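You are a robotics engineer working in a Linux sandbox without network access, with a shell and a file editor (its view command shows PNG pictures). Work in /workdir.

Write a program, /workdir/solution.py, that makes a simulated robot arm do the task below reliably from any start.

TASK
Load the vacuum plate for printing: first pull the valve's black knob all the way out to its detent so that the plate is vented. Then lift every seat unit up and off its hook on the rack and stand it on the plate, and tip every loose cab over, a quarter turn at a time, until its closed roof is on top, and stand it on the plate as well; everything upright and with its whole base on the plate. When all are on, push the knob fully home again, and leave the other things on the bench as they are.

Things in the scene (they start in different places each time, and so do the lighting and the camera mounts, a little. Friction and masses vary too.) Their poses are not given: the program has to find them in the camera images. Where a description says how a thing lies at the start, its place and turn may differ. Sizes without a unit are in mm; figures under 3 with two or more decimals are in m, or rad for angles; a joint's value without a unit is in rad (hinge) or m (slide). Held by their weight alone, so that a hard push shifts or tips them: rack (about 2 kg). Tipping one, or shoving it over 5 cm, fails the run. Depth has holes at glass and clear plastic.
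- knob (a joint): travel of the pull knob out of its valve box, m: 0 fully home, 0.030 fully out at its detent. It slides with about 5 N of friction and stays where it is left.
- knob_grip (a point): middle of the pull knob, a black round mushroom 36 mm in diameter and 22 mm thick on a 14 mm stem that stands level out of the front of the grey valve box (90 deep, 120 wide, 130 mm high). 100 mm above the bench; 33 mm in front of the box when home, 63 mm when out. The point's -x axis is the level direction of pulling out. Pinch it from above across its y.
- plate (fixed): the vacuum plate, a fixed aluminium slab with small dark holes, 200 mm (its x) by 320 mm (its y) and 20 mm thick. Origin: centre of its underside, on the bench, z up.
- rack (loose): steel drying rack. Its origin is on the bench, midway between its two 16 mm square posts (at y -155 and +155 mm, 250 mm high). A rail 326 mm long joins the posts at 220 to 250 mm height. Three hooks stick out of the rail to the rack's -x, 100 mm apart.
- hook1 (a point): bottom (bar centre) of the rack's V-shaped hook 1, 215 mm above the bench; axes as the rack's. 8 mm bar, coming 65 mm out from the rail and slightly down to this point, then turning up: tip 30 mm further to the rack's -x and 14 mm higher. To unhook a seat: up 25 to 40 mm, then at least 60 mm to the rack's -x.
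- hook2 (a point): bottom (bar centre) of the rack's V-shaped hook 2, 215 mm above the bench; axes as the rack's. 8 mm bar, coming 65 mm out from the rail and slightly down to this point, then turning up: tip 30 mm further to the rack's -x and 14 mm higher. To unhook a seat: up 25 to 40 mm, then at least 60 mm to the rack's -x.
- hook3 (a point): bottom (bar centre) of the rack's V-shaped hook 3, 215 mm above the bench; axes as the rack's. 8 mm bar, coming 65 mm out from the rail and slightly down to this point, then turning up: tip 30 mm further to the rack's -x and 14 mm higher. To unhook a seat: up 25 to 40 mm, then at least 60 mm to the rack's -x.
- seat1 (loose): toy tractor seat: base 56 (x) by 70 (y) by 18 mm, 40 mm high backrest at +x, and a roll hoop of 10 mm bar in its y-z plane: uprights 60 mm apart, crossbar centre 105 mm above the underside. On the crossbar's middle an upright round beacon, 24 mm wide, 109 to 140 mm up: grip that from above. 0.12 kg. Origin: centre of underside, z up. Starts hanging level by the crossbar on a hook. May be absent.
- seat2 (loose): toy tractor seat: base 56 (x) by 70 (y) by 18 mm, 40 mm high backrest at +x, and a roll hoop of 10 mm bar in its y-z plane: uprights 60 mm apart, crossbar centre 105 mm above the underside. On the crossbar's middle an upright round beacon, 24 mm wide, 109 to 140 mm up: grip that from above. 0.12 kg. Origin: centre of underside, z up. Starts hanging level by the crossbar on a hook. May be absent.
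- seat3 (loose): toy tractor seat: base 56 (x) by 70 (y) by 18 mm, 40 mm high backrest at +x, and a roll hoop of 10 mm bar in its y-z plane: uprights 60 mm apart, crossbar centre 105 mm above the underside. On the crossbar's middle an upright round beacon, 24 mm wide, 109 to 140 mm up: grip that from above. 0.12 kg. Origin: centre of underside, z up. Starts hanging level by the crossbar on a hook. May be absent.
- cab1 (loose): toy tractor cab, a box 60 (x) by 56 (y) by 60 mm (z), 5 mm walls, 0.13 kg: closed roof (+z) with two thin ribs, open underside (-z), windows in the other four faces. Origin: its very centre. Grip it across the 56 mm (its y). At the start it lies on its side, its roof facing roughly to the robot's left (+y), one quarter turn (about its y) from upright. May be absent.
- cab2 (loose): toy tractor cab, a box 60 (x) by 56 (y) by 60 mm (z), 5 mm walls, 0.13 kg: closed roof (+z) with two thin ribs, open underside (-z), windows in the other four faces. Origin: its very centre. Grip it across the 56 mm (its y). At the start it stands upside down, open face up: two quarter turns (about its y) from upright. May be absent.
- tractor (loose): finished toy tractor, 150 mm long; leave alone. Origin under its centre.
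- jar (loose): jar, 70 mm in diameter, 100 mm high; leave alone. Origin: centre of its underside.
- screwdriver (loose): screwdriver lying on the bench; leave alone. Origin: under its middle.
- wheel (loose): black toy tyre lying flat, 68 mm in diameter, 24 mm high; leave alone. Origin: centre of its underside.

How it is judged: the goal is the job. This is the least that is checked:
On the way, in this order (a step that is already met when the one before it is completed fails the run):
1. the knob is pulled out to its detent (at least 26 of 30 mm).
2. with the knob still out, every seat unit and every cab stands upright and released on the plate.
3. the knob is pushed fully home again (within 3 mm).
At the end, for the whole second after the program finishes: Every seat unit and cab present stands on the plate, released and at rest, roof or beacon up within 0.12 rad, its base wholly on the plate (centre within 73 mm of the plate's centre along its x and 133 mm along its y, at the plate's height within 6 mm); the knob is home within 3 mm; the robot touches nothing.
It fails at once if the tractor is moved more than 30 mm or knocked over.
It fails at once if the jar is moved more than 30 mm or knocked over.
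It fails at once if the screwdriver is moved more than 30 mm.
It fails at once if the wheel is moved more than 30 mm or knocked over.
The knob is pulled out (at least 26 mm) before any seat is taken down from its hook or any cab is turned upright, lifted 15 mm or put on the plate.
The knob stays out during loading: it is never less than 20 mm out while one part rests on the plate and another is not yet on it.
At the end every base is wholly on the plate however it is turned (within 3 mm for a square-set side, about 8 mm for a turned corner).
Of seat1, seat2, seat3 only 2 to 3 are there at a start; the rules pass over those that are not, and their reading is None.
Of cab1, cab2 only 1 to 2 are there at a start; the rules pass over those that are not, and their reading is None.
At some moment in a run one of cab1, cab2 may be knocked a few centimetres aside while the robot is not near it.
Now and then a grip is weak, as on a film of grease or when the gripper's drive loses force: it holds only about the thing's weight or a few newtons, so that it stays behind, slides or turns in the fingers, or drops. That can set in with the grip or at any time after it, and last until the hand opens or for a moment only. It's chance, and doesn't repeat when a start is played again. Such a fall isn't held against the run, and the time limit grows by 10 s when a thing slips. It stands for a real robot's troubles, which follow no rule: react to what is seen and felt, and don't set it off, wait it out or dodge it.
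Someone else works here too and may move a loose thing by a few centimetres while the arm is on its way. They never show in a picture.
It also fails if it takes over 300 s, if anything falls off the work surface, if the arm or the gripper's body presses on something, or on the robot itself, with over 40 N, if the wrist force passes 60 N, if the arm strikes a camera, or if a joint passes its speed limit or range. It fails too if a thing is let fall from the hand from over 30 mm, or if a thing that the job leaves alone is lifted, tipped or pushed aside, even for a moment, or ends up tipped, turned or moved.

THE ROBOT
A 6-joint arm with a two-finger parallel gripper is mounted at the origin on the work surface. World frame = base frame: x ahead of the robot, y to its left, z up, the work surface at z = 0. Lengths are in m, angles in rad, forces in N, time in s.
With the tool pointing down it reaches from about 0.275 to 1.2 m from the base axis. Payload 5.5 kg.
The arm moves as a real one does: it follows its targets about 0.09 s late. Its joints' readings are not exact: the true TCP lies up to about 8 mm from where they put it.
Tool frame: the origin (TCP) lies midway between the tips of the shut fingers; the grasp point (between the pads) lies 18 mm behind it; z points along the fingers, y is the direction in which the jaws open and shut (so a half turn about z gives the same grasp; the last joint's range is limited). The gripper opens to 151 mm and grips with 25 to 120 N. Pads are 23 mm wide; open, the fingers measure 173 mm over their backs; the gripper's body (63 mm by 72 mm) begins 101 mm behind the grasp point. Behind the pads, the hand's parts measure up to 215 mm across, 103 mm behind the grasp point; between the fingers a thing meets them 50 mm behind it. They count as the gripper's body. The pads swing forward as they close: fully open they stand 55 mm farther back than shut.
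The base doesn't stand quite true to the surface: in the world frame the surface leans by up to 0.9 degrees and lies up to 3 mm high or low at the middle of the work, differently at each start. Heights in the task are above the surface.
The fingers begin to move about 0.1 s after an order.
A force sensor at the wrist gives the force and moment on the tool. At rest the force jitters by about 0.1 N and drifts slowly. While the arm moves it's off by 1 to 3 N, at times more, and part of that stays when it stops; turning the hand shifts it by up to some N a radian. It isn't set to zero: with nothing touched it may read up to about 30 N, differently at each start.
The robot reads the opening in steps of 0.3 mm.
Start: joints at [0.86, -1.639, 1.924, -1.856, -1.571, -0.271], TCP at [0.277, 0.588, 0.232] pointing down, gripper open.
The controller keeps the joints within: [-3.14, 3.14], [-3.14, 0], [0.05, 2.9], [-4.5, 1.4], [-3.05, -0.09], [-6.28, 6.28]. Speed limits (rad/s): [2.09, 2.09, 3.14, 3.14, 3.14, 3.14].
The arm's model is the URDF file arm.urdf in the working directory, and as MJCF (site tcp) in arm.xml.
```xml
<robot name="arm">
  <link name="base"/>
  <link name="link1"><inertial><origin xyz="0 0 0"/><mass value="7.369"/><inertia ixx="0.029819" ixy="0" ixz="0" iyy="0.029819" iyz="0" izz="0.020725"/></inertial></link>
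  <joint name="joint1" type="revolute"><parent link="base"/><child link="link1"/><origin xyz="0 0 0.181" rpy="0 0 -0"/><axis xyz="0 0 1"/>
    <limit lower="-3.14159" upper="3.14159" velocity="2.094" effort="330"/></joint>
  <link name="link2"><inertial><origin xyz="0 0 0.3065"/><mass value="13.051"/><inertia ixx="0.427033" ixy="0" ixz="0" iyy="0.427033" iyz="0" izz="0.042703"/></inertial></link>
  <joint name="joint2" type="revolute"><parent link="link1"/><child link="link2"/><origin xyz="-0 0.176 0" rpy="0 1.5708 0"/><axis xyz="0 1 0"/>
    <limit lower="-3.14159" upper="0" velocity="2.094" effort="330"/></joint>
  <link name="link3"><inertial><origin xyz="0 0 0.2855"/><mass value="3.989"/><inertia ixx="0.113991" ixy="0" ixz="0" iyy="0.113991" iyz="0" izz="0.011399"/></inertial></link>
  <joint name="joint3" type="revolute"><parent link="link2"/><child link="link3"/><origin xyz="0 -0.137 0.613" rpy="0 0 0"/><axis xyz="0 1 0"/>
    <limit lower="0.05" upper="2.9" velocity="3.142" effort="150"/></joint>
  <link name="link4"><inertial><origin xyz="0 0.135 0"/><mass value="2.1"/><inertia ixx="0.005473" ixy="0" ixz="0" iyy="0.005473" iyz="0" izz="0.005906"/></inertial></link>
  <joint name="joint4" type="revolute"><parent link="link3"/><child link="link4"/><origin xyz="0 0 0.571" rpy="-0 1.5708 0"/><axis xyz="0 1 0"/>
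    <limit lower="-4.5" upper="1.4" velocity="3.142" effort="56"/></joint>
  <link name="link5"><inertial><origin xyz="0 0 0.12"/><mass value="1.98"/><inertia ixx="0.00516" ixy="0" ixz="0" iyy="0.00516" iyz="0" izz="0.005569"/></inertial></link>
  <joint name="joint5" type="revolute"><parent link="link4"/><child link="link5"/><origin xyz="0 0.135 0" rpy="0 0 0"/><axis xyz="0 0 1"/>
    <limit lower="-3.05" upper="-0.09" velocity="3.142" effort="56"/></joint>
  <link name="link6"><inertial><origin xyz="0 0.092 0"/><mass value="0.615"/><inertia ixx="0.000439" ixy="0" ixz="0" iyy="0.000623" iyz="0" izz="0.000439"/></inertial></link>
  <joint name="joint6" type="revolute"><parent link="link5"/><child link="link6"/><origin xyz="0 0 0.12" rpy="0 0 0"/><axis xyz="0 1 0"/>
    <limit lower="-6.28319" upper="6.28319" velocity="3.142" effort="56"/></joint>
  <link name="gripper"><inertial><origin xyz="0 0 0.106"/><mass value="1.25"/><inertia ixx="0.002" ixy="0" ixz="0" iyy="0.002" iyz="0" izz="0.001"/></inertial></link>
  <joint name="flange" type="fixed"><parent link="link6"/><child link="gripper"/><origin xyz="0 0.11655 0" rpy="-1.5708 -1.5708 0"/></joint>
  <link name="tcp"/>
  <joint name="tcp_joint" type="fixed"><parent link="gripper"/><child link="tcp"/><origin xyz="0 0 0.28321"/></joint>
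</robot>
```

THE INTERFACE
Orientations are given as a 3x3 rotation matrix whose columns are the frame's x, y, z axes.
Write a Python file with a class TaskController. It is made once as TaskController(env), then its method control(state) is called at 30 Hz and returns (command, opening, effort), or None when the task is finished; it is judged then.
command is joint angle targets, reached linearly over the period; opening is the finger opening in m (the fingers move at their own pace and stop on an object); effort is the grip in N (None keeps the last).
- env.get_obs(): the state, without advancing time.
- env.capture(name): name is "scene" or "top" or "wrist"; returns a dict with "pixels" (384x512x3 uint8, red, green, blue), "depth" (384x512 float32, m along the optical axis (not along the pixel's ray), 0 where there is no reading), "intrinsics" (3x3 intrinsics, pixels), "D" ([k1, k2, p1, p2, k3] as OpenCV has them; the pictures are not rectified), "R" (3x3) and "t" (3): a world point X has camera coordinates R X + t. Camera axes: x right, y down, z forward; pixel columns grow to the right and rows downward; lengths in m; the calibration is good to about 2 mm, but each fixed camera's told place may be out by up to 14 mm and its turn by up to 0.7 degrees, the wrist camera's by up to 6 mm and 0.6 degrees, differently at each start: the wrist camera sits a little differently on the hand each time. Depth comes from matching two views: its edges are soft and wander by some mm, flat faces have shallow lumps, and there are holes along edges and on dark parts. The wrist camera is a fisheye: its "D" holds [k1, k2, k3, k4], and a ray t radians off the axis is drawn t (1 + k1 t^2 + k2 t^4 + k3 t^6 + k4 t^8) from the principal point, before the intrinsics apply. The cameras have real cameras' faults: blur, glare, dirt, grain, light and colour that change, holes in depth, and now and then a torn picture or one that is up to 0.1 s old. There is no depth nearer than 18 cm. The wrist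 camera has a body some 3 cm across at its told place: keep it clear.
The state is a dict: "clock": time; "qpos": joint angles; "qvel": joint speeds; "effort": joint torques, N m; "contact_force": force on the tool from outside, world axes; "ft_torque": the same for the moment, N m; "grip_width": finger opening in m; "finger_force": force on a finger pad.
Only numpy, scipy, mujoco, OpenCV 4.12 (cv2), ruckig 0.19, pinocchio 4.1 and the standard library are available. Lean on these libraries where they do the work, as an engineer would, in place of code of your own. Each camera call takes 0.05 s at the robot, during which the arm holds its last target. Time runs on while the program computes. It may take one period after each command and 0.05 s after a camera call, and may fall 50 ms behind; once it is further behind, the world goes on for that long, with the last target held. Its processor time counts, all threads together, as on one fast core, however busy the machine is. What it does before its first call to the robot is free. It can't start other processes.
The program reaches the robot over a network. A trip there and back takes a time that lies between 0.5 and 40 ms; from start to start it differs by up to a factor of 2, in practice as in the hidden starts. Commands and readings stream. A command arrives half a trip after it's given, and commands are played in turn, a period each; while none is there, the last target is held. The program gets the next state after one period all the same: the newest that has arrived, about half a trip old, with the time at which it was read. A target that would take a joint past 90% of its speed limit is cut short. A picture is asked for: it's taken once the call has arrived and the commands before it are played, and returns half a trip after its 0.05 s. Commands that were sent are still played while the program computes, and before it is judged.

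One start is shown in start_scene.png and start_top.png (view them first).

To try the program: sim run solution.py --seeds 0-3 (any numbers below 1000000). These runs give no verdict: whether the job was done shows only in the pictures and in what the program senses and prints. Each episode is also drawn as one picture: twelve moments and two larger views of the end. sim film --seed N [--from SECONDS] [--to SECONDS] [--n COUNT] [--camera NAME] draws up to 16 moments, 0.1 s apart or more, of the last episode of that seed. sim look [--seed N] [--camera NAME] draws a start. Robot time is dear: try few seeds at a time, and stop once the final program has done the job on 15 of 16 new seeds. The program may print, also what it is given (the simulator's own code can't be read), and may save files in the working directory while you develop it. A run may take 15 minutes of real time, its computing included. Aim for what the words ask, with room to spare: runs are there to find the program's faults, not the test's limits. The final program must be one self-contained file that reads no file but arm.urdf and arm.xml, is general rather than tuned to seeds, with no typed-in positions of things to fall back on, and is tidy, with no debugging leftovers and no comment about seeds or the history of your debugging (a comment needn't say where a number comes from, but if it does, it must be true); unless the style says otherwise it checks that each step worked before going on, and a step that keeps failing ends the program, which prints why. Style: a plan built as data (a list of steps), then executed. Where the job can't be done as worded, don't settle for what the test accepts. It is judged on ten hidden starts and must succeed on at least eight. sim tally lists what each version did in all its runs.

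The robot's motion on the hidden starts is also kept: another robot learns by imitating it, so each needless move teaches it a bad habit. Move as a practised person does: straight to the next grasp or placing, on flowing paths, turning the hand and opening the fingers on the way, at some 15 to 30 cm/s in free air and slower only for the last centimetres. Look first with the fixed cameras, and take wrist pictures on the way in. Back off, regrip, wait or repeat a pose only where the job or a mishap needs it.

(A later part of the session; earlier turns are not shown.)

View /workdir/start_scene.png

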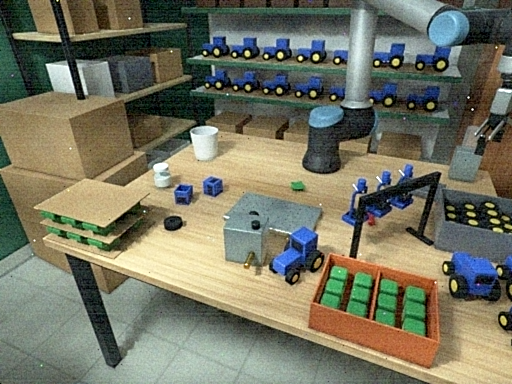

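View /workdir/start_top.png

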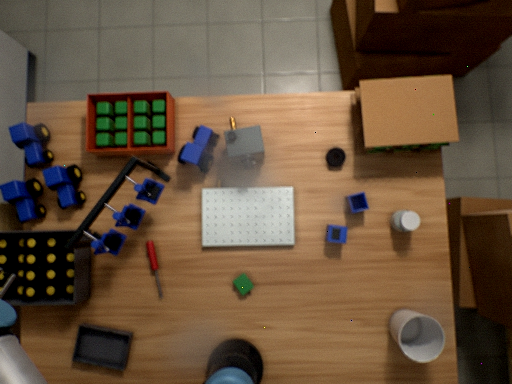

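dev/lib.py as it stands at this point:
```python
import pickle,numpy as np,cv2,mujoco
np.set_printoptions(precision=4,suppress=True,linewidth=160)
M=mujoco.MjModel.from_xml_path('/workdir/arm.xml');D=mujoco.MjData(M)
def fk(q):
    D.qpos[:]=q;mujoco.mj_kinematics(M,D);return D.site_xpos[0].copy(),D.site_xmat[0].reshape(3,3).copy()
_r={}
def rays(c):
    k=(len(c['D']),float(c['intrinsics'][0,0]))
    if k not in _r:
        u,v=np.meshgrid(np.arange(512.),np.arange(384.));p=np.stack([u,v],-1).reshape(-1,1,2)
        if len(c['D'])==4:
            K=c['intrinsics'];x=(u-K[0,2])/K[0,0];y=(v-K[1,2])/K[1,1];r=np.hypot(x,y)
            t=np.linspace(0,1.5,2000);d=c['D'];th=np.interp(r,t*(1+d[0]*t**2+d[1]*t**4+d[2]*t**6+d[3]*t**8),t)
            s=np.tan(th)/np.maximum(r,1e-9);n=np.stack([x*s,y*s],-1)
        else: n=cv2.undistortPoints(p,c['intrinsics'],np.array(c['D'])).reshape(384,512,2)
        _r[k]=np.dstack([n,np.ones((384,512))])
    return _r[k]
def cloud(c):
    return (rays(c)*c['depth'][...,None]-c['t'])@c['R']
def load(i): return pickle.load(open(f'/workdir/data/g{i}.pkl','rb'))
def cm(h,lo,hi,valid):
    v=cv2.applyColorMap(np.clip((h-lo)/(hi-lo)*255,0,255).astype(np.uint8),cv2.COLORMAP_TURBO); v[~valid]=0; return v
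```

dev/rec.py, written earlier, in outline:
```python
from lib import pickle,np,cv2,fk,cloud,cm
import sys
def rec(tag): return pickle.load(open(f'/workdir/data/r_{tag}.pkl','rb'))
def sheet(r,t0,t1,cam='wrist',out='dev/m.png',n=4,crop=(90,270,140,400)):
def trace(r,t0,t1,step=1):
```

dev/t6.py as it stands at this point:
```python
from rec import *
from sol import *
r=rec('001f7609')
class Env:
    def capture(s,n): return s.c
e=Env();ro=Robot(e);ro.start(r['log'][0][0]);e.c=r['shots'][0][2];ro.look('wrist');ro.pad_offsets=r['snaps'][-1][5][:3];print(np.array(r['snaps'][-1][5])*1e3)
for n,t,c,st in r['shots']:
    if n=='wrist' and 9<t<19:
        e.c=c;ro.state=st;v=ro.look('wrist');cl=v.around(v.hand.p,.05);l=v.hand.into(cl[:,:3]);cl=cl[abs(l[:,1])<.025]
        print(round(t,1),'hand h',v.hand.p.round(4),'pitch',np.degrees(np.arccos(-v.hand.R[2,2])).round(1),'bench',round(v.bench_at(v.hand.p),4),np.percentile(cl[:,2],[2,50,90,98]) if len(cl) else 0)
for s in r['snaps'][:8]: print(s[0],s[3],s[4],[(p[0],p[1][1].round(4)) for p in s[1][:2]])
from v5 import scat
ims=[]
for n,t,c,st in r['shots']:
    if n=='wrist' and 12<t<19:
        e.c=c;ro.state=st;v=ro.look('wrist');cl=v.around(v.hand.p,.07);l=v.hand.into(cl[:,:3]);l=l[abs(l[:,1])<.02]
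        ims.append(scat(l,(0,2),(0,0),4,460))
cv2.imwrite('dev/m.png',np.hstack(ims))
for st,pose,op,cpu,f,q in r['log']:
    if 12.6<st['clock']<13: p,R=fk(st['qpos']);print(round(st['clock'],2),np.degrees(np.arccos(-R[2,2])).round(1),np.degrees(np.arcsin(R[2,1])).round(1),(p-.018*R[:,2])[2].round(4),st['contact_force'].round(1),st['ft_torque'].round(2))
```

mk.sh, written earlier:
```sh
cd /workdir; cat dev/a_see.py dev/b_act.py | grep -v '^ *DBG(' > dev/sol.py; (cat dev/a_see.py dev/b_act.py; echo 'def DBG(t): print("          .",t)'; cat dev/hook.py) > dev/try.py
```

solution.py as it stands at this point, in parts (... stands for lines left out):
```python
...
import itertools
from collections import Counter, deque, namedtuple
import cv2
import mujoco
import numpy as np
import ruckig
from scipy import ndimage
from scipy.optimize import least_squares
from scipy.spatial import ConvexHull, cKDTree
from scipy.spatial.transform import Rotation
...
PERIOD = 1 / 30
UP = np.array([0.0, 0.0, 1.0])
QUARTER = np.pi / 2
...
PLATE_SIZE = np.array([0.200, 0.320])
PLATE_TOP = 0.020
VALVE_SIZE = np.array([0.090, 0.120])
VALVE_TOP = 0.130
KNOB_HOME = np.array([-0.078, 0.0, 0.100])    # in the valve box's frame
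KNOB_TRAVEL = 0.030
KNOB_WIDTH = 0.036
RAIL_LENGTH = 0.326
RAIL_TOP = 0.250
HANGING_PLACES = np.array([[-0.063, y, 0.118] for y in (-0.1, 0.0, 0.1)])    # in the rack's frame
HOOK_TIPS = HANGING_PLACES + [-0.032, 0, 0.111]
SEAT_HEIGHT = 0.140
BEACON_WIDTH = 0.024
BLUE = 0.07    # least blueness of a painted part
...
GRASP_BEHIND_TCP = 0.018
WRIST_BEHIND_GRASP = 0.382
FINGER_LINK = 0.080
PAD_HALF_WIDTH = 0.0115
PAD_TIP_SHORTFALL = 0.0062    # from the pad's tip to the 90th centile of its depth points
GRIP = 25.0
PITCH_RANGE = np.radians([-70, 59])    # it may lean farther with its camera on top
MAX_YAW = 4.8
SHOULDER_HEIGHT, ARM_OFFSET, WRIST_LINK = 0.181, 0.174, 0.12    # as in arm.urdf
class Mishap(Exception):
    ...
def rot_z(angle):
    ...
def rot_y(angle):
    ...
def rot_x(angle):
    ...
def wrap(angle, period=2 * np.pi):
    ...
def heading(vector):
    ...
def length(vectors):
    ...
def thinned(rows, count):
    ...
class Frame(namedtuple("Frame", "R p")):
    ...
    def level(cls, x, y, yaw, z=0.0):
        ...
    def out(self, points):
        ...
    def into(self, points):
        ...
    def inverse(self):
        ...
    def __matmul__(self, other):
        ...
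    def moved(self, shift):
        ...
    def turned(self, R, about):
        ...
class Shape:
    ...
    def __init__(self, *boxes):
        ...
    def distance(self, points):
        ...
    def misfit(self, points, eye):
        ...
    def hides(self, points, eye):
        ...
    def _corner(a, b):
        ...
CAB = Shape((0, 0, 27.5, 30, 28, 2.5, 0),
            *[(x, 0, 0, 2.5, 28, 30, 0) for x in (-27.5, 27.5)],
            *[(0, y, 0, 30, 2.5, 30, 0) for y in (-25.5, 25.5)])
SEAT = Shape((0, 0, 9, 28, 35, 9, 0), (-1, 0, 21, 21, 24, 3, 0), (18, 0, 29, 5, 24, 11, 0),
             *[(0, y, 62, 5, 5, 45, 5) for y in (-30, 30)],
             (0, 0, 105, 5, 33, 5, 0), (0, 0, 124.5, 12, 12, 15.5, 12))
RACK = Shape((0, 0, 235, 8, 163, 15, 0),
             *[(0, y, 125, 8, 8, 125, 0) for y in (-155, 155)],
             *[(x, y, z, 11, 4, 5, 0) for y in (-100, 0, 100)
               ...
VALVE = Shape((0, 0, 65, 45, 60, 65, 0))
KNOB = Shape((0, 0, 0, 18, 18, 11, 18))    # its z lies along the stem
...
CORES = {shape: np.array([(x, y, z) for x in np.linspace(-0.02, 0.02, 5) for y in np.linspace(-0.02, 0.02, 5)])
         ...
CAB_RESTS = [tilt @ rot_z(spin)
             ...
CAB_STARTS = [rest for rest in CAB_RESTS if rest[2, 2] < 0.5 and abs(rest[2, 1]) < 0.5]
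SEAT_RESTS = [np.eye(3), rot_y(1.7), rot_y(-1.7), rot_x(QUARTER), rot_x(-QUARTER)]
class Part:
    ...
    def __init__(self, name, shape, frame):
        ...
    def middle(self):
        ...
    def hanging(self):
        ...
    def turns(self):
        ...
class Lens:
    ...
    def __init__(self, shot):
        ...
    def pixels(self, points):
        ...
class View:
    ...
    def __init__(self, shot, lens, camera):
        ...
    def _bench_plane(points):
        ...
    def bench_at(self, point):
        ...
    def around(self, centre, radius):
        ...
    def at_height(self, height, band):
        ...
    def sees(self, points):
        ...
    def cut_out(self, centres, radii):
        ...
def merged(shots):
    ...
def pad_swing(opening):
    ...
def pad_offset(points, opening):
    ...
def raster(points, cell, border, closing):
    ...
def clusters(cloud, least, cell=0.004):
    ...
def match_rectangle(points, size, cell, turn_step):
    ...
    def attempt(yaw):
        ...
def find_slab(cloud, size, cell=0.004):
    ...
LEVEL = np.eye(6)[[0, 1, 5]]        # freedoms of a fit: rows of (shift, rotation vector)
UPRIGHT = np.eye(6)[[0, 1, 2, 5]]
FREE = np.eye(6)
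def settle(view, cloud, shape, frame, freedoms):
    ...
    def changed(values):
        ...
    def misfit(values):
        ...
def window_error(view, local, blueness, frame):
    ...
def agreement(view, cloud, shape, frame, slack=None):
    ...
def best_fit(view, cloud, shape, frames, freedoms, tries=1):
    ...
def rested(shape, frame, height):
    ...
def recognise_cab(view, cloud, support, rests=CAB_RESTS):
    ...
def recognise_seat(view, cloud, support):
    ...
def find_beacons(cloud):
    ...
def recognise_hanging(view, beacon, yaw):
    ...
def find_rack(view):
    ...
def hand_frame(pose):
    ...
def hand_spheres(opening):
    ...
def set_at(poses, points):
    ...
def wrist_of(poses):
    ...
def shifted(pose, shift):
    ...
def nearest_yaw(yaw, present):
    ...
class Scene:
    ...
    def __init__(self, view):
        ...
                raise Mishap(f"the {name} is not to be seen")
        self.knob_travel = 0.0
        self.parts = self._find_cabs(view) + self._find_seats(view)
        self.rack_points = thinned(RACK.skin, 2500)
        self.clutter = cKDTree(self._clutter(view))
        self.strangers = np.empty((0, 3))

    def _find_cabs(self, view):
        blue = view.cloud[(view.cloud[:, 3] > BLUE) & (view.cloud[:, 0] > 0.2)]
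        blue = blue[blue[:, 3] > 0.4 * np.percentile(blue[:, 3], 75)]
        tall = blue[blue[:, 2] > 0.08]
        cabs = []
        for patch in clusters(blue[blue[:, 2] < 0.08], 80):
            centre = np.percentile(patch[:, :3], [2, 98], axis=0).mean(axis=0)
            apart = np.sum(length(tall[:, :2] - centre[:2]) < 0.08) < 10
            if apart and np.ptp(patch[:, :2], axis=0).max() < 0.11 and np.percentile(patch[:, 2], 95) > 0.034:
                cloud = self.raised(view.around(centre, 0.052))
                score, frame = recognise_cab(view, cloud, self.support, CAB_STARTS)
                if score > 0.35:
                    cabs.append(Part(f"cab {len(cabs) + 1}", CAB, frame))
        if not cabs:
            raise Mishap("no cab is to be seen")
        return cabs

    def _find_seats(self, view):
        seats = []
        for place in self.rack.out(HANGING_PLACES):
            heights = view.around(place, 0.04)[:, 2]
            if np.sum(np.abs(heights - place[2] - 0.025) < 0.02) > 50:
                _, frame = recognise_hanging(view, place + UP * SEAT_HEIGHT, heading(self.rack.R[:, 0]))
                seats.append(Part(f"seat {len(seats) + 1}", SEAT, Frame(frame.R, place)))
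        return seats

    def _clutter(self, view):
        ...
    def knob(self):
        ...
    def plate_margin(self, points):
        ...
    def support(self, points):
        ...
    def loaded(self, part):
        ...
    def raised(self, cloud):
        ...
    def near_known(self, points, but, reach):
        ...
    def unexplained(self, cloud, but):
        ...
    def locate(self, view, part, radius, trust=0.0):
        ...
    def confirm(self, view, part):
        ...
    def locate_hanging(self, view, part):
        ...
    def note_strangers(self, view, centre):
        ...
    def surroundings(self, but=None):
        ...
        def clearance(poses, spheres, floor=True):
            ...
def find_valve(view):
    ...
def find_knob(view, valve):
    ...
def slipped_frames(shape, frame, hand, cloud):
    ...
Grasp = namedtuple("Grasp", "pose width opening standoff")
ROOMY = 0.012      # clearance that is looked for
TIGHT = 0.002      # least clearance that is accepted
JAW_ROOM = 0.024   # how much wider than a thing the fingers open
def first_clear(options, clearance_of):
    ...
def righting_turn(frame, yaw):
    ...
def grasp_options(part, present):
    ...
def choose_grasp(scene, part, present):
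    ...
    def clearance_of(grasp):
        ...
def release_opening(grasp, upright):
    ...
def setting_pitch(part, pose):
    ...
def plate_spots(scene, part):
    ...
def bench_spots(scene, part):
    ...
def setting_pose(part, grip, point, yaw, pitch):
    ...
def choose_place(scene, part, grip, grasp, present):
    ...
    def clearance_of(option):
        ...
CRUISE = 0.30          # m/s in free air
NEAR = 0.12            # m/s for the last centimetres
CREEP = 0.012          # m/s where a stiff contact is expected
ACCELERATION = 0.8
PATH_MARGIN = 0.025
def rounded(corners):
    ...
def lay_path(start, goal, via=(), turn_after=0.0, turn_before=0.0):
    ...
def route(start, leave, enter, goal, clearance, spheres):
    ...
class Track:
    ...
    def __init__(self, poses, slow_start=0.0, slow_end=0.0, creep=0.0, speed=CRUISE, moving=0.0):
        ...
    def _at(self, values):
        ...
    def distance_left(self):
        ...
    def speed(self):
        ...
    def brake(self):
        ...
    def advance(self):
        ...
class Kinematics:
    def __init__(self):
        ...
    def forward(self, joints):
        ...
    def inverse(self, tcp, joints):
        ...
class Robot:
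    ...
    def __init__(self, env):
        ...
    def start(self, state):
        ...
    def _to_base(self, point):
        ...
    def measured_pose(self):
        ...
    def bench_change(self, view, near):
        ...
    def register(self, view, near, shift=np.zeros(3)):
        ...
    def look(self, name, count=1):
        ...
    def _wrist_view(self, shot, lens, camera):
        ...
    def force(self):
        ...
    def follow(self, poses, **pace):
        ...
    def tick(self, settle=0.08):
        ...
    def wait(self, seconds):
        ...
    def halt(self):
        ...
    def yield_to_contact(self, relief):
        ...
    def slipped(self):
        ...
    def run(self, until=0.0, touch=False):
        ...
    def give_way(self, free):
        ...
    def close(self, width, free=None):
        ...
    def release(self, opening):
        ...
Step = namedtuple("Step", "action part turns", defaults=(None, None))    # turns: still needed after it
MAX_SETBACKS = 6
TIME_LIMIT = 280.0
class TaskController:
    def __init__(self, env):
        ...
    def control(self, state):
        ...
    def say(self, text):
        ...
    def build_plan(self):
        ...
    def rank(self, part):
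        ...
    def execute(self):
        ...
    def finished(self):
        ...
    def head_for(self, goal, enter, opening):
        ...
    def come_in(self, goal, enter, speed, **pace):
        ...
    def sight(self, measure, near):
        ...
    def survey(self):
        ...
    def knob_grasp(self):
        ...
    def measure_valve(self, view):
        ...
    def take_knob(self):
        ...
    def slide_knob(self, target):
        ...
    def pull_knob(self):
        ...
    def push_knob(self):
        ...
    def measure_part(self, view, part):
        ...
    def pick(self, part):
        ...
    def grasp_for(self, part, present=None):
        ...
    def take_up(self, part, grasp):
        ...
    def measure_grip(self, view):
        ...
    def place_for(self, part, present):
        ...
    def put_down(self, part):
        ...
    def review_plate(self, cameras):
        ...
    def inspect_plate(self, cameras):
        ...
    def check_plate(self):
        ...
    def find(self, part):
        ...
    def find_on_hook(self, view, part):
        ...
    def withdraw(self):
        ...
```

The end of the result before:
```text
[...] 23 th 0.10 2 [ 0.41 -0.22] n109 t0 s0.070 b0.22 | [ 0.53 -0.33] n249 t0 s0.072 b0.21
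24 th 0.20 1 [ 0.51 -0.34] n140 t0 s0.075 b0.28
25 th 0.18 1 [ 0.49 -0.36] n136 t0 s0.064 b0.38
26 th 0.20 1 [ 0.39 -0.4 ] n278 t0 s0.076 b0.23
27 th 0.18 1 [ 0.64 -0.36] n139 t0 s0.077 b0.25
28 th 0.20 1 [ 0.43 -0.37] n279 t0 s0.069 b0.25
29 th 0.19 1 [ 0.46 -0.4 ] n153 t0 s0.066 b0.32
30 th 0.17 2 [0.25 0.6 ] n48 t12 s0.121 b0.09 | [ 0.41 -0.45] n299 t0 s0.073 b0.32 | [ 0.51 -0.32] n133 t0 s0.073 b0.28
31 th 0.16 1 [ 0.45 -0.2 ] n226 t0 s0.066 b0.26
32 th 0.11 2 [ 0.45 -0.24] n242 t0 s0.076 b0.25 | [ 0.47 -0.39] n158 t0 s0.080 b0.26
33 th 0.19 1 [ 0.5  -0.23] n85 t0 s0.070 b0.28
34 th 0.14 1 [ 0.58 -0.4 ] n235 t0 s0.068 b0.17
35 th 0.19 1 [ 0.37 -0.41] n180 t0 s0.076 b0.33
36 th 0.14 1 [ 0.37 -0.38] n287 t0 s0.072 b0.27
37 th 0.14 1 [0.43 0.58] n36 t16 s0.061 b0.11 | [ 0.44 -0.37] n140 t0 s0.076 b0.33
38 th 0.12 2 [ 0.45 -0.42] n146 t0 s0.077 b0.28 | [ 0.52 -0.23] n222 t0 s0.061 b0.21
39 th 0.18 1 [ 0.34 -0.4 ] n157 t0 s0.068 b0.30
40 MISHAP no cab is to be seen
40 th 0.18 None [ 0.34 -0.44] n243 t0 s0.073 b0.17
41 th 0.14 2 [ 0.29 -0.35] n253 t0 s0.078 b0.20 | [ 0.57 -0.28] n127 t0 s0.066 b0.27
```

```bash
cd /workdir; cat > dev/t6.py <<'E'
from lib import load
from rec import rec,cv2
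from sol import *
np.set_printoptions(precision=3,suppress=True,linewidth=200)
G=[load(i)['top'] for i in range(40)]+[[s[2] for s in rec(t)['shots'] if s[0]=='top'][:3] for t in ('01cb0dd0','03fddaed')]
for i,g in enumerate(G):
    c=merged(g);view=View(c,Lens(c),Frame(c['R'],c['t']).inverse())
    sc=Scene.__new__(Scene);sc.plate=find_slab(view.at_height(PLATE_TOP, 0.008), PLATE_SIZE)
    cl=view.cloud[(view.cloud[:,0]>.2)&(length(view.cloud[:,:2])<1.0)];tall=cl[cl[:,2]>.08]
    out=[]
    for patch in clusters(cl[(np.abs(cl[:, 2]-.058) < 0.015)&(cl[:,3]>-.02)], 40):
        centre = np.percentile(patch[:, :3], [2, 98], axis=0).mean(axis=0);nt=np.sum(length(tall[:, :2] - centre[:2]) < 0.05);s=np.ptp(patch[:, :2], axis=0).max()
        if nt<100 and .04<s<.15:
            score,_=recognise_cab(view, sc.raised(view.around(centre, 0.052)), sc.support, CAB_STARTS)
            out.append(f'{centre[:2].round(2)} n{len(patch)} t{nt} s{s:.3f} b{np.percentile(patch[:,3],85):.2f} S{score:.2f}')
    print(i,' | '.join(out))
E
python3 dev/t6.py
```

View /workdir/dev/m.png

View /workdir/dev/m2.png

```text
0 [ 0.42 -0.41] n294 t0 s0.070 b0.33 S0.61 | [0.74 0.66] n80 t0 s0.048 b0.48 S0.35
1 [ 0.47 -0.3 ] n261 t0 s0.075 b0.42 S0.57 | [0.74 0.67] n96 t0 s0.047 b0.27 S0.35
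2 [0.27 0.71] n120 t87 s0.068 b0.03 S0.22 | [0.41 0.73] n329 t8 s0.136 b0.00 S0.11 | [ 0.42 -0.42] n273 t0 s0.072 b0.41 S0.48 | [0.6  0.56] n320 t76 s0.084 b0.39 S0.28 | [0.73 0.67] n131 t0 s0.046 b0.33 S0.33 | [0.79 0.04] n242 t45 s0.077 b0.24 S0.21
3 [0.25 0.74] n50 t69 s0.065 b0.06 S0.18 | [ 0.43 -0.32] n49 t0 s0.068 b0.48 S0.58 | [ 0.45 -0.19] n273 t0 s0.066 b0.32 S0.57 | [0.72 0.68] n116 t0 s0.053 b0.50 S0.35
4 [0.27 0.73] n77 t62 s0.075 b0.03 S0.37 | [0.41 0.74] n281 t14 s0.134 b0.00 S0.13 | [ 0.52 -0.36] n254 t0 s0.067 b0.27 S0.58 | [0.73 0.67] n108 t0 s0.060 b0.49 S0.33
5 [0.25 0.71] n43 t82 s0.054 b0.09 S0.12 | [ 0.35 -0.25] n265 t0 s0.074 b0.30 S0.59 | [0.42 0.59] n204 t65 s0.114 b0.03 S0.14 | [0.39 0.72] n51 t25 s0.059 b0.03 S0.17 | [0.44 0.71] n74 t56 s0.080 b0.00 S0.18 | [0.72 0.67] n176 t0 s0.062 b0.52 S0.33
6 [0.73 0.67] n136 t0 s0.059 b0.51 S0.35
7 [0.28 0.71] n131 t67 s0.069 b0.00 S0.40 | [0.41 0.73] n355 t10 s0.121 b0.00 S0.21 | [ 0.47 -0.3 ] n250 t0 s0.065 b0.37 S0.55 | [0.73 0.67] n172 t0 s0.060 b0.49 S0.35
8 [ 0.5  -0.42] n82 t0 s0.073 b0.45 S0.58 | [0.73 0.66] n169 t0 s0.061 b0.55 S0.33
9 [0.43 0.73] n210 t17 s0.131 b0.08 S0.15 | [ 0.57 -0.41] n91 t0 s0.065 b0.30 S0.59
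10 [0.26 0.72] n110 t67 s0.067 b0.03 S0.44 | [0.71 0.68] n190 t0 s0.056 b0.24 S0.28
11 [ 0.31 -0.36] n52 t0 s0.056 b0.63 S0.54 | [0.35 0.72] n50 t46 s0.066 b0.03 S0.35 | [ 0.48 -0.23] n245 t0 s0.064 b0.34 S0.55 | [0.73 0.67] n117 t0 s0.058 b0.48 S0.33
12 [0.26 0.73] n47 t99 s0.045 b0.02 S0.17 | [0.4  0.73] n155 t74 s0.124 b0.00 S0.35 | [ 0.5  -0.25] n246 t0 s0.073 b0.30 S0.56 | [ 0.62 -0.26] n51 t0 s0.059 b0.39 S0.55 | [0.73 0.68] n69 t0 s0.047 b0.46 S0.36
13 [0.27 0.73] n49 t88 s0.079 b0.05 S0.11 | [0.42 0.75] n217 t2 s0.134 b0.03 S0.14 | [ 0.39 -0.38] n285 t0 s0.065 b0.26 S0.62 | [ 0.52 -0.4 ] n57 t0 s0.077 b0.28 S0.58
14 [0.4  0.73] n218 t52 s0.141 b0.00 S0.17 | [ 0.58 -0.31] n63 t0 s0.059 b0.44 S0.52 | [0.72 0.69] n104 t0 s0.043 b0.43 S0.33
15 [0.27 0.72] n120 t61 s0.077 b0.00 S0.25 | [ 0.34 -0.35] n270 t0 s0.069 b0.32 S0.59 | [0.4  0.73] n307 t19 s0.124 b0.00 S0.20 | [0.73 0.67] n130 t0 s0.060 b0.53 S0.31
16 [0.27 0.72] n67 t92 s0.062 b0.03 S0.17 | [ 0.42 -0.19] n255 t0 s0.064 b0.38 S0.48 | [0.73 0.68] n115 t0 s0.047 b0.38 S0.32
17 [ 0.42 -0.39] n242 t0 s0.062 b0.12 S0.51 | [0.59 0.68] n481 t58 s0.142 b0.40 S0.30 | [0.74 0.66] n176 t0 s0.062 b0.38 S0.32
18 [0.41 0.72] n353 t10 s0.128 b0.00 S0.14 | [0.73 0.66] n170 t0 s0.059 b0.46 S0.36
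19 [0.29 0.73] n129 t61 s0.076 b0.03 S0.35 | [0.42 0.74] n369 t13 s0.126 b0.04 S0.22
20 [ 0.32 -0.4 ] n82 t0 s0.074 b0.49 S0.59 | [ 0.44 -0.35] n276 t0 s0.074 b0.29 S0.60 | [0.72 0.68] n129 t0 s0.061 b0.51 S0.35
21 [ 0.38 -0.33] n294 t0 s0.071 b0.23 S0.59 | [ 0.6  -0.38] n42 t0 s0.056 b0.41 S0.57 | [0.74 0.66] n202 t0 s0.060 b0.47 S0.33
22 [ 0.4  -0.39] n283 t0 s0.063 b0.39 S0.58 | [0.57 0.69] n519 t92 s0.142 b0.43 S0.23 | [0.72 0.67] n255 t0 s0.072 b0.43 S0.31
23 [0.26 0.71] n84 t77 s0.063 b0.02 S0.40 | [0.39 0.7 ] n370 t94 s0.139 b0.04 S0.16 | [ 0.53 -0.33] n275 t0 s0.070 b0.29 S0.56 | [0.72 0.67] n188 t0 s0.064 b0.27 S0.31
24 [0.45 0.71] n94 t98 s0.068 b0.00 S0.20 | [ 0.51 -0.35] n46 t0 s0.069 b0.50 S0.56 | [0.74 0.67] n67 t0 s0.044 b0.58 S0.38
25 [0.73 0.67] n199 t0 s0.056 b0.50 S0.32
26 [ 0.39 -0.4 ] n289 t0 s0.071 b0.28 S0.61 | [0.73 0.67] n171 t0 s0.060 b0.55 S0.31
27 [0.3  0.71] n77 t85 s0.062 b0.02 S0.17 | [0.43 0.72] n176 t57 s0.126 b0.00 S0.18
28 [ 0.43 -0.37] n281 t0 s0.067 b0.31 S0.62
29 [0.27 0.72] n99 t82 s0.087 b0.08 S0.40 | [0.4  0.73] n408 t12 s0.141 b0.00 S0.25 | [0.72 0.68] n113 t0 s0.057 b0.53 S0.35
30 [ 0.41 -0.45] n283 t0 s0.067 b0.36 S0.56 | [0.73 0.67] n144 t0 s0.060 b0.55 S0.34
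31 [0.26 0.76] n41 t11 s0.051 b0.03 S0.21 | [0.41 0.77] n169 t0 s0.103 b0.05 S0.20 | [ 0.45 -0.2 ] n240 t0 s0.066 b0.29 S0.55 | [0.72 0.68] n118 t0 s0.055 b0.50 S0.36
32 [ 0.46 -0.24] n232 t0 s0.073 b0.28 S0.60 | [ 0.47 -0.39] n89 t0 s0.077 b0.35 S0.53 | [0.72 0.68] n147 t0 s0.053 b0.32 S0.29
33 [0.38 0.72] n208 t19 s0.088 b0.00 S0.13 | [0.74 0.67] n146 t0 s0.056 b0.54 S0.35
34 [0.42 0.71] n251 t67 s0.137 b0.00 S0.35 | [ 0.58 -0.4 ] n262 t0 s0.065 b0.22 S0.61 | [0.74 0.66] n115 t0 s0.050 b0.46 S0.33
35 [0.38 0.71] n199 t40 s0.127 b0.00 S0.16 | [ 0.37 -0.41] n103 t0 s0.070 b0.47 S0.59 | [0.72 0.67] n236 t0 s0.071 b0.52 S0.33
36 [0.28 0.73] n76 t60 s0.072 b0.06 S0.19 | [ 0.37 -0.38] n282 t0 s0.064 b0.32 S0.62 | [0.42 0.74] n190 t13 s0.130 b0.03 S0.16 | [0.73 0.67] n61 t0 s0.041 b0.46 S0.31
37 [0.27 0.72] n90 t61 s0.080 b0.06 S0.18 | [0.41 0.72] n292 t24 s0.148 b0.03 S0.15 | [0.73 0.67] n134 t0 s0.062 b0.40 S0.30
38 [0.43 0.73] n165 t2 s0.119 b0.00 S0.10 | [ 0.45 -0.42] n82 t0 s0.070 b0.44 S0.58 | [ 0.52 -0.23] n227 t0 s0.063 b0.24 S0.61 | [0.74 0.67] n79 t0 s0.046 b0.37 S0.32 | [0.79 0.02] n301 t40 s0.079 b0.21 S0.24
39 [ 0.34 -0.4 ] n103 t0 s0.069 b0.38 S0.55 | [0.35 0.7 ] n41 t96 s0.041 b0.00 S0.44 | [0.72 0.67] n173 t0 s0.065 b0.47 S0.34 | [0.82 0.03] n239 t37 s0.088 b0.27 S0.22
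40 [0.26 0.71] n53 t80 s0.065 b0.03 S0.12 | [ 0.34 -0.43] n278 t0 s0.065 b0.20 S0.60 | [0.39 0.73] n232 t9 s0.133 b0.03 S0.13 | [0.73 0.67] n180 t0 s0.061 b0.52 S0.30
41 [ 0.29 -0.35] n273 t0 s0.077 b0.26 S0.55 | [0.39 0.73] n270 t60 s0.142 b0.03 S0.16 | [0.71 0.69] n137 t0 s0.055 b0.42 S0.36
```

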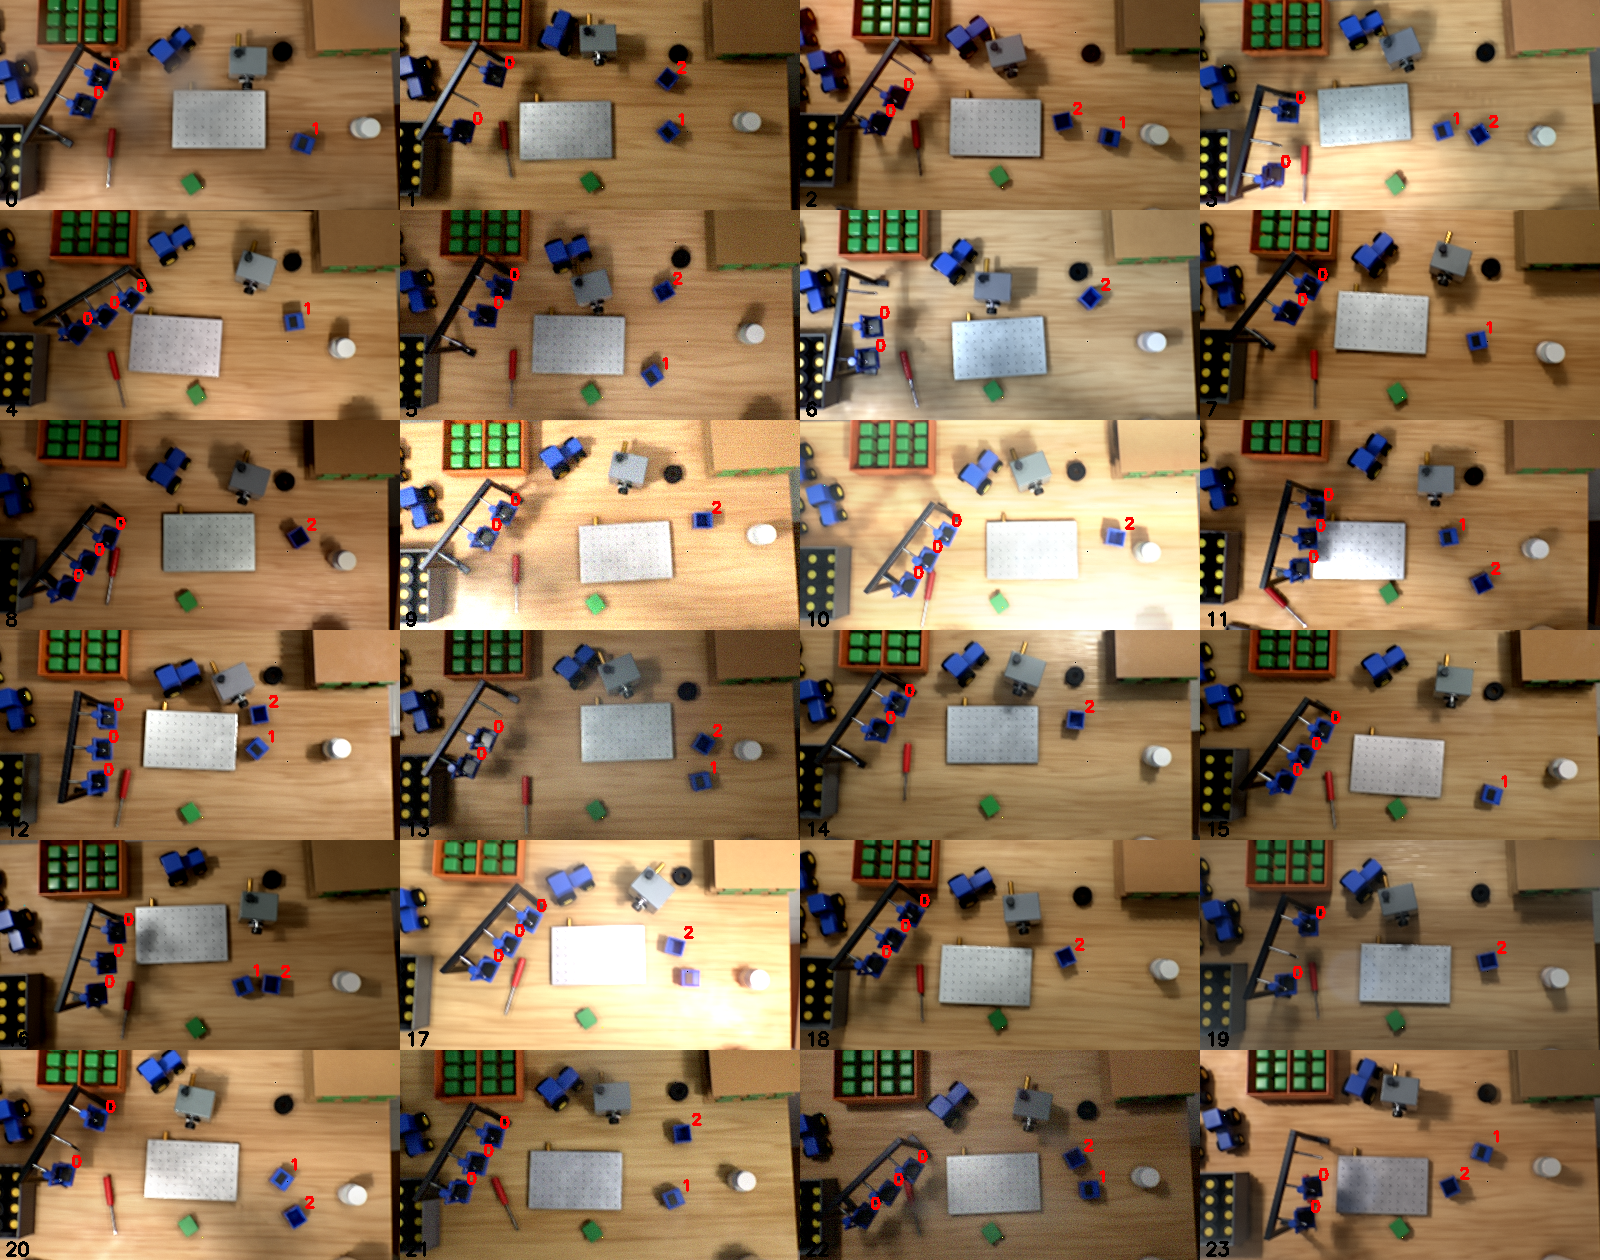

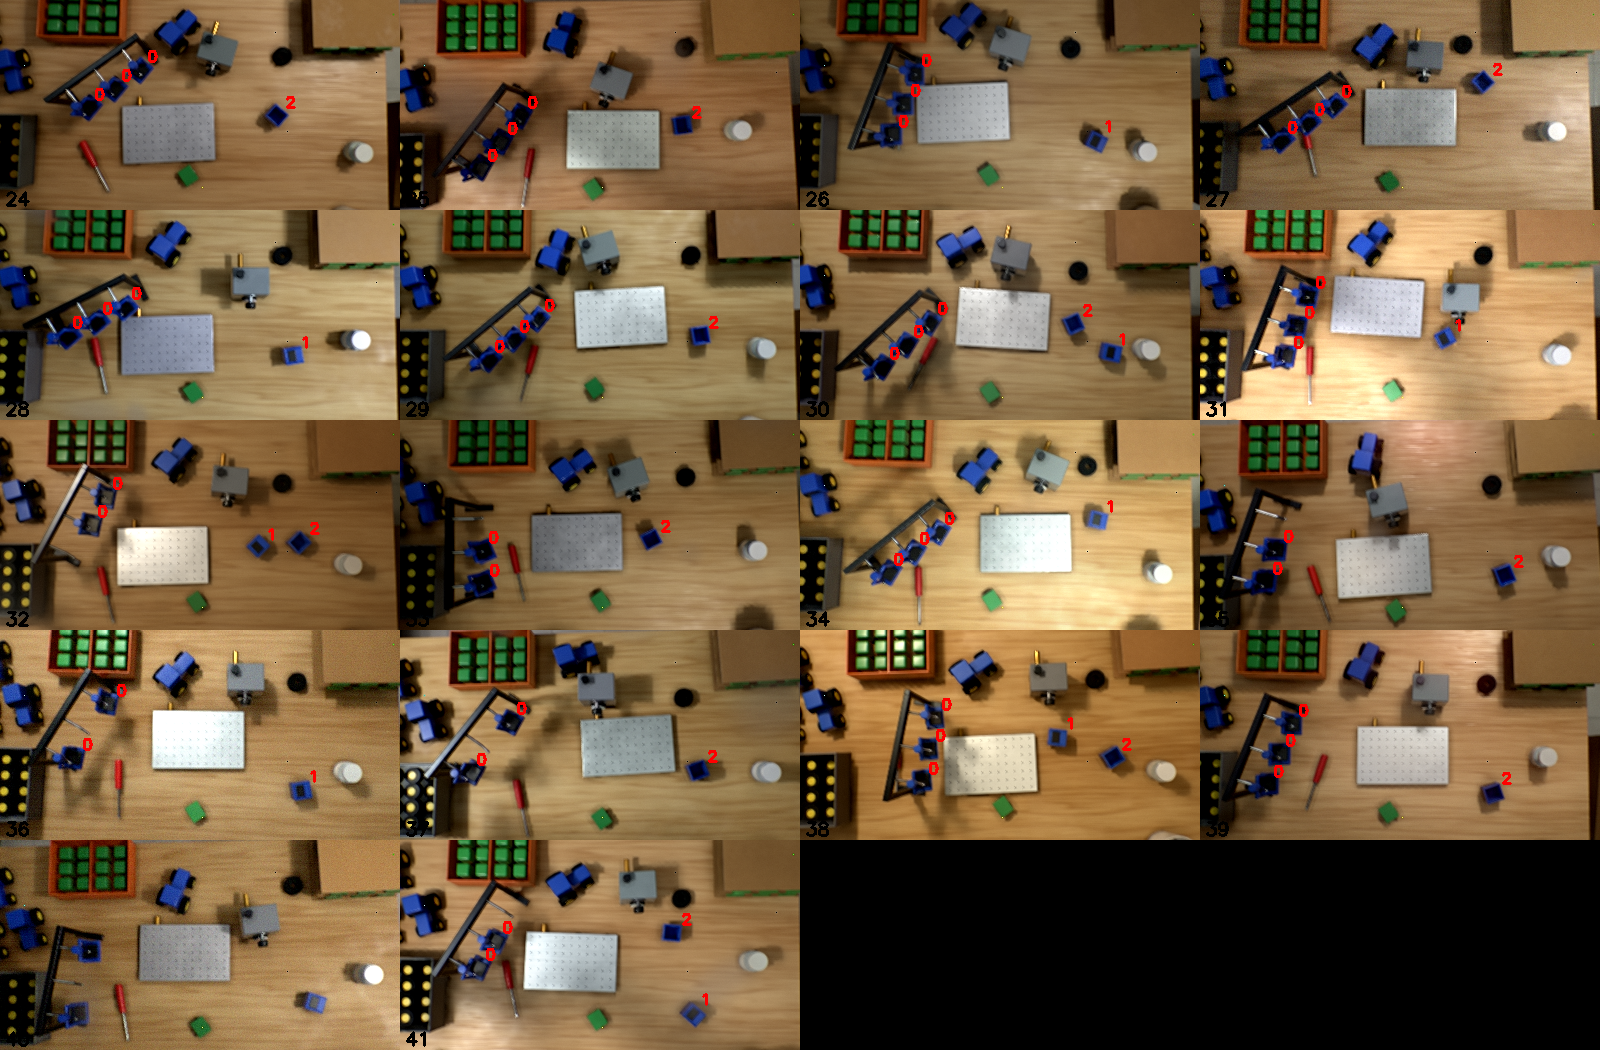

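```bash
cd /workdir/dev; cat > e.py <<'E'
from ed import *
R=Ed('b_act.py')
R.span("    def _find_cabs(self, view):","    def _find_seats(self, view):",'''    def _find_cabs(self, view):
        """Cabs are low, free-standing and blue, though glare may leave little of their colour."""
        cloud = self.raised(view.cloud[(view.cloud[:, 3] > BLUE / 4) & (view.cloud[:, 0] > 0.2)])
        cloud = cloud[VALVE.distance(self.valve.into(cloud[:, :3])) > 0.012]
        tall = cloud[(cloud[:, 2] > 0.08) & (cloud[:, 3] > BLUE)]
        cabs = []
        for patch in clusters(cloud[(cloud[:, 2] > 0.015) & (cloud[:, 2] < 0.08)], 50):
            centre = np.percentile(patch[:, :3], [2, 98], axis=0).mean(axis=0)
            apart = np.sum(length(tall[:, :2] - centre[:2]) < 0.08) < 10
            height, paint = np.percentile(patch[:, 2:4], 90, axis=0)
            if apart and 0.045 < np.ptp(patch[:, :2], axis=0).max() < 0.11 and height > 0.03:
                score, frame = recognise_cab(view, self.raised(view.around(centre, 0.052)), self.support, CAB_STARTS)
                DBG(f'survey cab {centre.round(2)} n {len(patch)} h {height:.3f} b {paint:.2f} S {score:.2f}')
                if score > (0.35 if paint > 2 * BLUE else 0.46):
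                    cabs.append(Part(f"cab {len(cabs) + 1}", CAB, frame))
        if not cabs:
            raise Mishap("no cab is to be seen")
        return cabs

''')
E
cat ed.py mk.sh; python3 e.py; cd ..; sh dev/mk.sh; cat > dev/t6.py <<'E'
from lib import load
from rec import rec,cv2
import importlib;T=importlib.import_module('try');globals().update({k:v for k,v in vars(T).items() if not k.startswith('__')})
G=[load(i)['top'] for i in range(40)]+[[s[2] for s in rec(t)['shots'] if s[0]=='top'][:3] for t in ('01cb0dd0','03fddaed')]
for i,g in enumerate(G):
    c=merged(g);view=View(c,Lens(c),Frame(c['R'],c['t']).inverse());sc=Scene(view);print(i,[p.turns for p in sc.parts if p.shape is CAB])
E
python3 dev/t6.py
```

```text
class Ed:
    def __init__(s,f): s.f=f;s.s=open(f).read()
    def __call__(s,a,b):
        assert s.s.count(a)==1,(s.s.count(a),a)
        s.s=s.s.replace(a,b);open(s.f,'w').write(s.s)
    def span(s,a,b,new):
        i=s.s.index(a);j=s.s.index(b,i);s.s=s.s[:i]+new+s.s[j:];open(s.f,'w').write(s.s)
cd /workdir; cat dev/a_see.py dev/b_act.py | grep -v '^ *DBG(' > dev/sol.py; (cat dev/a_see.py dev/b_act.py; echo 'def DBG(t): print("          .",t)'; cat dev/hook.py) > dev/try.py
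          . survey cab [ 0.42 -0.41  0.04] n 328 h 0.062 b 0.33 S 0.60
0 [1]
          . survey cab [ 0.46 -0.3   0.04] n 290 h 0.062 b 0.43 S 0.57
          . survey cab [ 0.65 -0.3   0.03] n 195 h 0.048 b 0.52 S 0.56
1 [1, 2]
          . survey cab [ 0.42 -0.43  0.05] n 305 h 0.061 b 0.42 S 0.59
          . survey cab [ 0.47 -0.26  0.03] n 180 h 0.044 b 0.54 S 0.51
2 [1, 2]
          . survey cab [ 0.43 -0.31  0.03] n 198 h 0.048 b 0.57 S 0.58
          . survey cab [ 0.45 -0.19  0.04] n 291 h 0.064 b 0.33 S 0.56
3 [2, 1]
          . survey cab [ 0.53 -0.37  0.04] n 285 h 0.063 b 0.28 S 0.60
4 [1]
          . survey cab [ 0.34 -0.25  0.05] n 284 h 0.063 b 0.31 S 0.59
          . survey cab [ 0.63 -0.29  0.03] n 203 h 0.045 b 0.53 S 0.56
5 [1, 2]
          . survey cab [ 0.59 -0.38  0.03] n 236 h 0.047 b 0.51 S 0.57
6 [2]
          . survey cab [ 0.47 -0.31  0.04] n 289 h 0.063 b 0.37 S 0.55
7 [1]
          . survey cab [ 0.5  -0.42  0.03] n 187 h 0.049 b 0.47 S 0.58
8 [2]
          . survey cab [ 0.57 -0.41  0.04] n 215 h 0.052 b 0.34 S 0.59
9 [2]
          . survey cab [ 0.49 -0.44  0.03] n 227 h 0.049 b 0.23 S 0.62
10 [2]
          . survey cab [ 0.32 -0.35  0.03] n 210 h 0.049 b 0.62 S 0.55
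          . survey cab [ 0.48 -0.23  0.04] n 280 h 0.062 b 0.34 S 0.55
11 [2, 1]
          . survey cab [ 0.5  -0.25  0.04] n 292 h 0.061 b 0.31 S 0.56
          . survey cab [ 0.62 -0.26  0.03] n 207 h 0.046 b 0.61 S 0.56
12 [1, 2]
          . survey cab [ 0.39 -0.39  0.04] n 317 h 0.061 b 0.26 S 0.62
          . survey cab [ 0.52 -0.4   0.03] n 220 h 0.047 b 0.40 S 0.58
13 [1, 2]
          . survey cab [ 0.58 -0.32  0.03] n 225 h 0.048 b 0.44 S 0.53
14 [2]
          . survey cab [ 0.33 -0.35  0.04] n 318 h 0.062 b 0.32 S 0.59
15 [1]
          . survey cab [0.26 0.61 0.05] n 96 h 0.073 b 0.06 S 0.15
          . survey cab [ 0.42 -0.2   0.04] n 281 h 0.062 b 0.39 S 0.48
          . survey cab [ 0.42 -0.29  0.03] n 210 h 0.046 b 0.54 S 0.56
16 [1, 2]
          . survey cab [ 0.42 -0.39  0.05] n 234 h 0.061 b 0.13 S 0.52
          . survey cab [ 0.52 -0.34  0.03] n 201 h 0.047 b 0.23 S 0.53
17 [1, 2]
          . survey cab [ 0.51 -0.28  0.03] n 173 h 0.046 b 0.48 S 0.57
18 [2]
          . survey cab [ 0.49 -0.35  0.03] n 209 h 0.048 b 0.41 S 0.59
19 [2]
          . survey cab [ 0.31 -0.4   0.03] n 241 h 0.050 b 0.66 S 0.58
          . survey cab [ 0.44 -0.36  0.04] n 311 h 0.062 b 0.29 S 0.60
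20 [2, 1]
          . survey cab [ 0.38 -0.33  0.04] n 307 h 0.062 b 0.24 S 0.59
          . survey cab [0.42 0.56 0.05] n 69 h 0.072 b 0.07 S 0.11
          . survey cab [ 0.6  -0.38  0.03] n 209 h 0.049 b 0.55 S 0.57
21 [1, 2]
          . survey cab [0.41 0.57 0.05] n 93 h 0.072 b 0.07 S 0.12
          . survey cab [ 0.4  -0.39  0.04] n 326 h 0.064 b 0.41 S 0.58
          . survey cab [ 0.51 -0.34  0.03] n 202 h 0.048 b 0.41 S 0.58
22 [1, 2]
          . survey cab [ 0.41 -0.22  0.03] n 175 h 0.045 b 0.36 S 0.53
          . survey cab [ 0.53 -0.34  0.05] n 286 h 0.063 b 0.30 S 0.57
23 [2, 1]
          . survey cab [ 0.51 -0.34  0.03] n 204 h 0.047 b 0.60 S 0.57
24 [2]
          . survey cab [ 0.49 -0.36  0.03] n 217 h 0.048 b 0.54 S 0.57
25 [2]
          . survey cab [ 0.39 -0.4   0.04] n 313 h 0.062 b 0.29 S 0.55
26 [1]
          . survey cab [ 0.64 -0.36  0.03] n 214 h 0.045 b 0.48 S 0.59
27 [2]
          . survey cab [ 0.43 -0.37  0.04] n 335 h 0.062 b 0.31 S 0.62
28 [1]
          . survey cab [ 0.46 -0.4   0.03] n 230 h 0.049 b 0.64 S 0.61
29 [2]
          . survey cab [ 0.41 -0.45  0.04] n 344 h 0.064 b 0.36 S 0.55
          . survey cab [ 0.51 -0.32  0.03] n 208 h 0.047 b 0.49 S 0.58
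30 [1, 2]
          . survey cab [0.41 0.75 0.05] n 115 h 0.072 b 0.07 S 0.17
          . survey cab [ 0.45 -0.2   0.04] n 267 h 0.062 b 0.30 S 0.55
31 [1]
          . survey cab [ 0.46 -0.24  0.04] n 262 h 0.063 b 0.28 S 0.60
          . survey cab [ 0.47 -0.39  0.03] n 220 h 0.048 b 0.42 S 0.44
32 [1, 2]
          . survey cab [ 0.5  -0.23  0.03] n 169 h 0.042 b 0.55 S 0.61
33 [2]
          . survey cab [ 0.58 -0.41  0.04] n 277 h 0.062 b 0.22 S 0.61
34 [1]
          . survey cab [ 0.37 -0.41  0.03] n 251 h 0.050 b 0.64 S 0.59
35 [2]
          . survey cab [ 0.37 -0.38  0.04] n 329 h 0.063 b 0.33 S 0.53
36 [1]
          . survey cab [0.38 0.75 0.05] n 50 h 0.075 b 0.07 S 0.12
          . survey cab [ 0.44 -0.37  0.03] n 218 h 0.048 b 0.54 S 0.56
37 [2]
          . survey cab [ 0.45 -0.42  0.03] n 203 h 0.050 b 0.54 S 0.57
          . survey cab [ 0.52 -0.23  0.05] n 248 h 0.062 b 0.24 S 0.61
38 [2, 1]
          . survey cab [ 0.34 -0.4   0.03] n 225 h 0.050 b 0.48 S 0.55
39 [2]
          . survey cab [ 0.34 -0.44  0.04] n 294 h 0.062 b 0.20 S 0.60
40 [1]
          . survey cab [0.28 0.6  0.06] n 64 h 0.075 b 0.07 S 0.09
          . survey cab [ 0.29 -0.35  0.04] n 299 h 0.062 b 0.27 S 0.56
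          . survey cab [ 0.57 -0.28  0.03] n 200 h 0.048 b 0.50 S 0.58
41 [1, 2]
```

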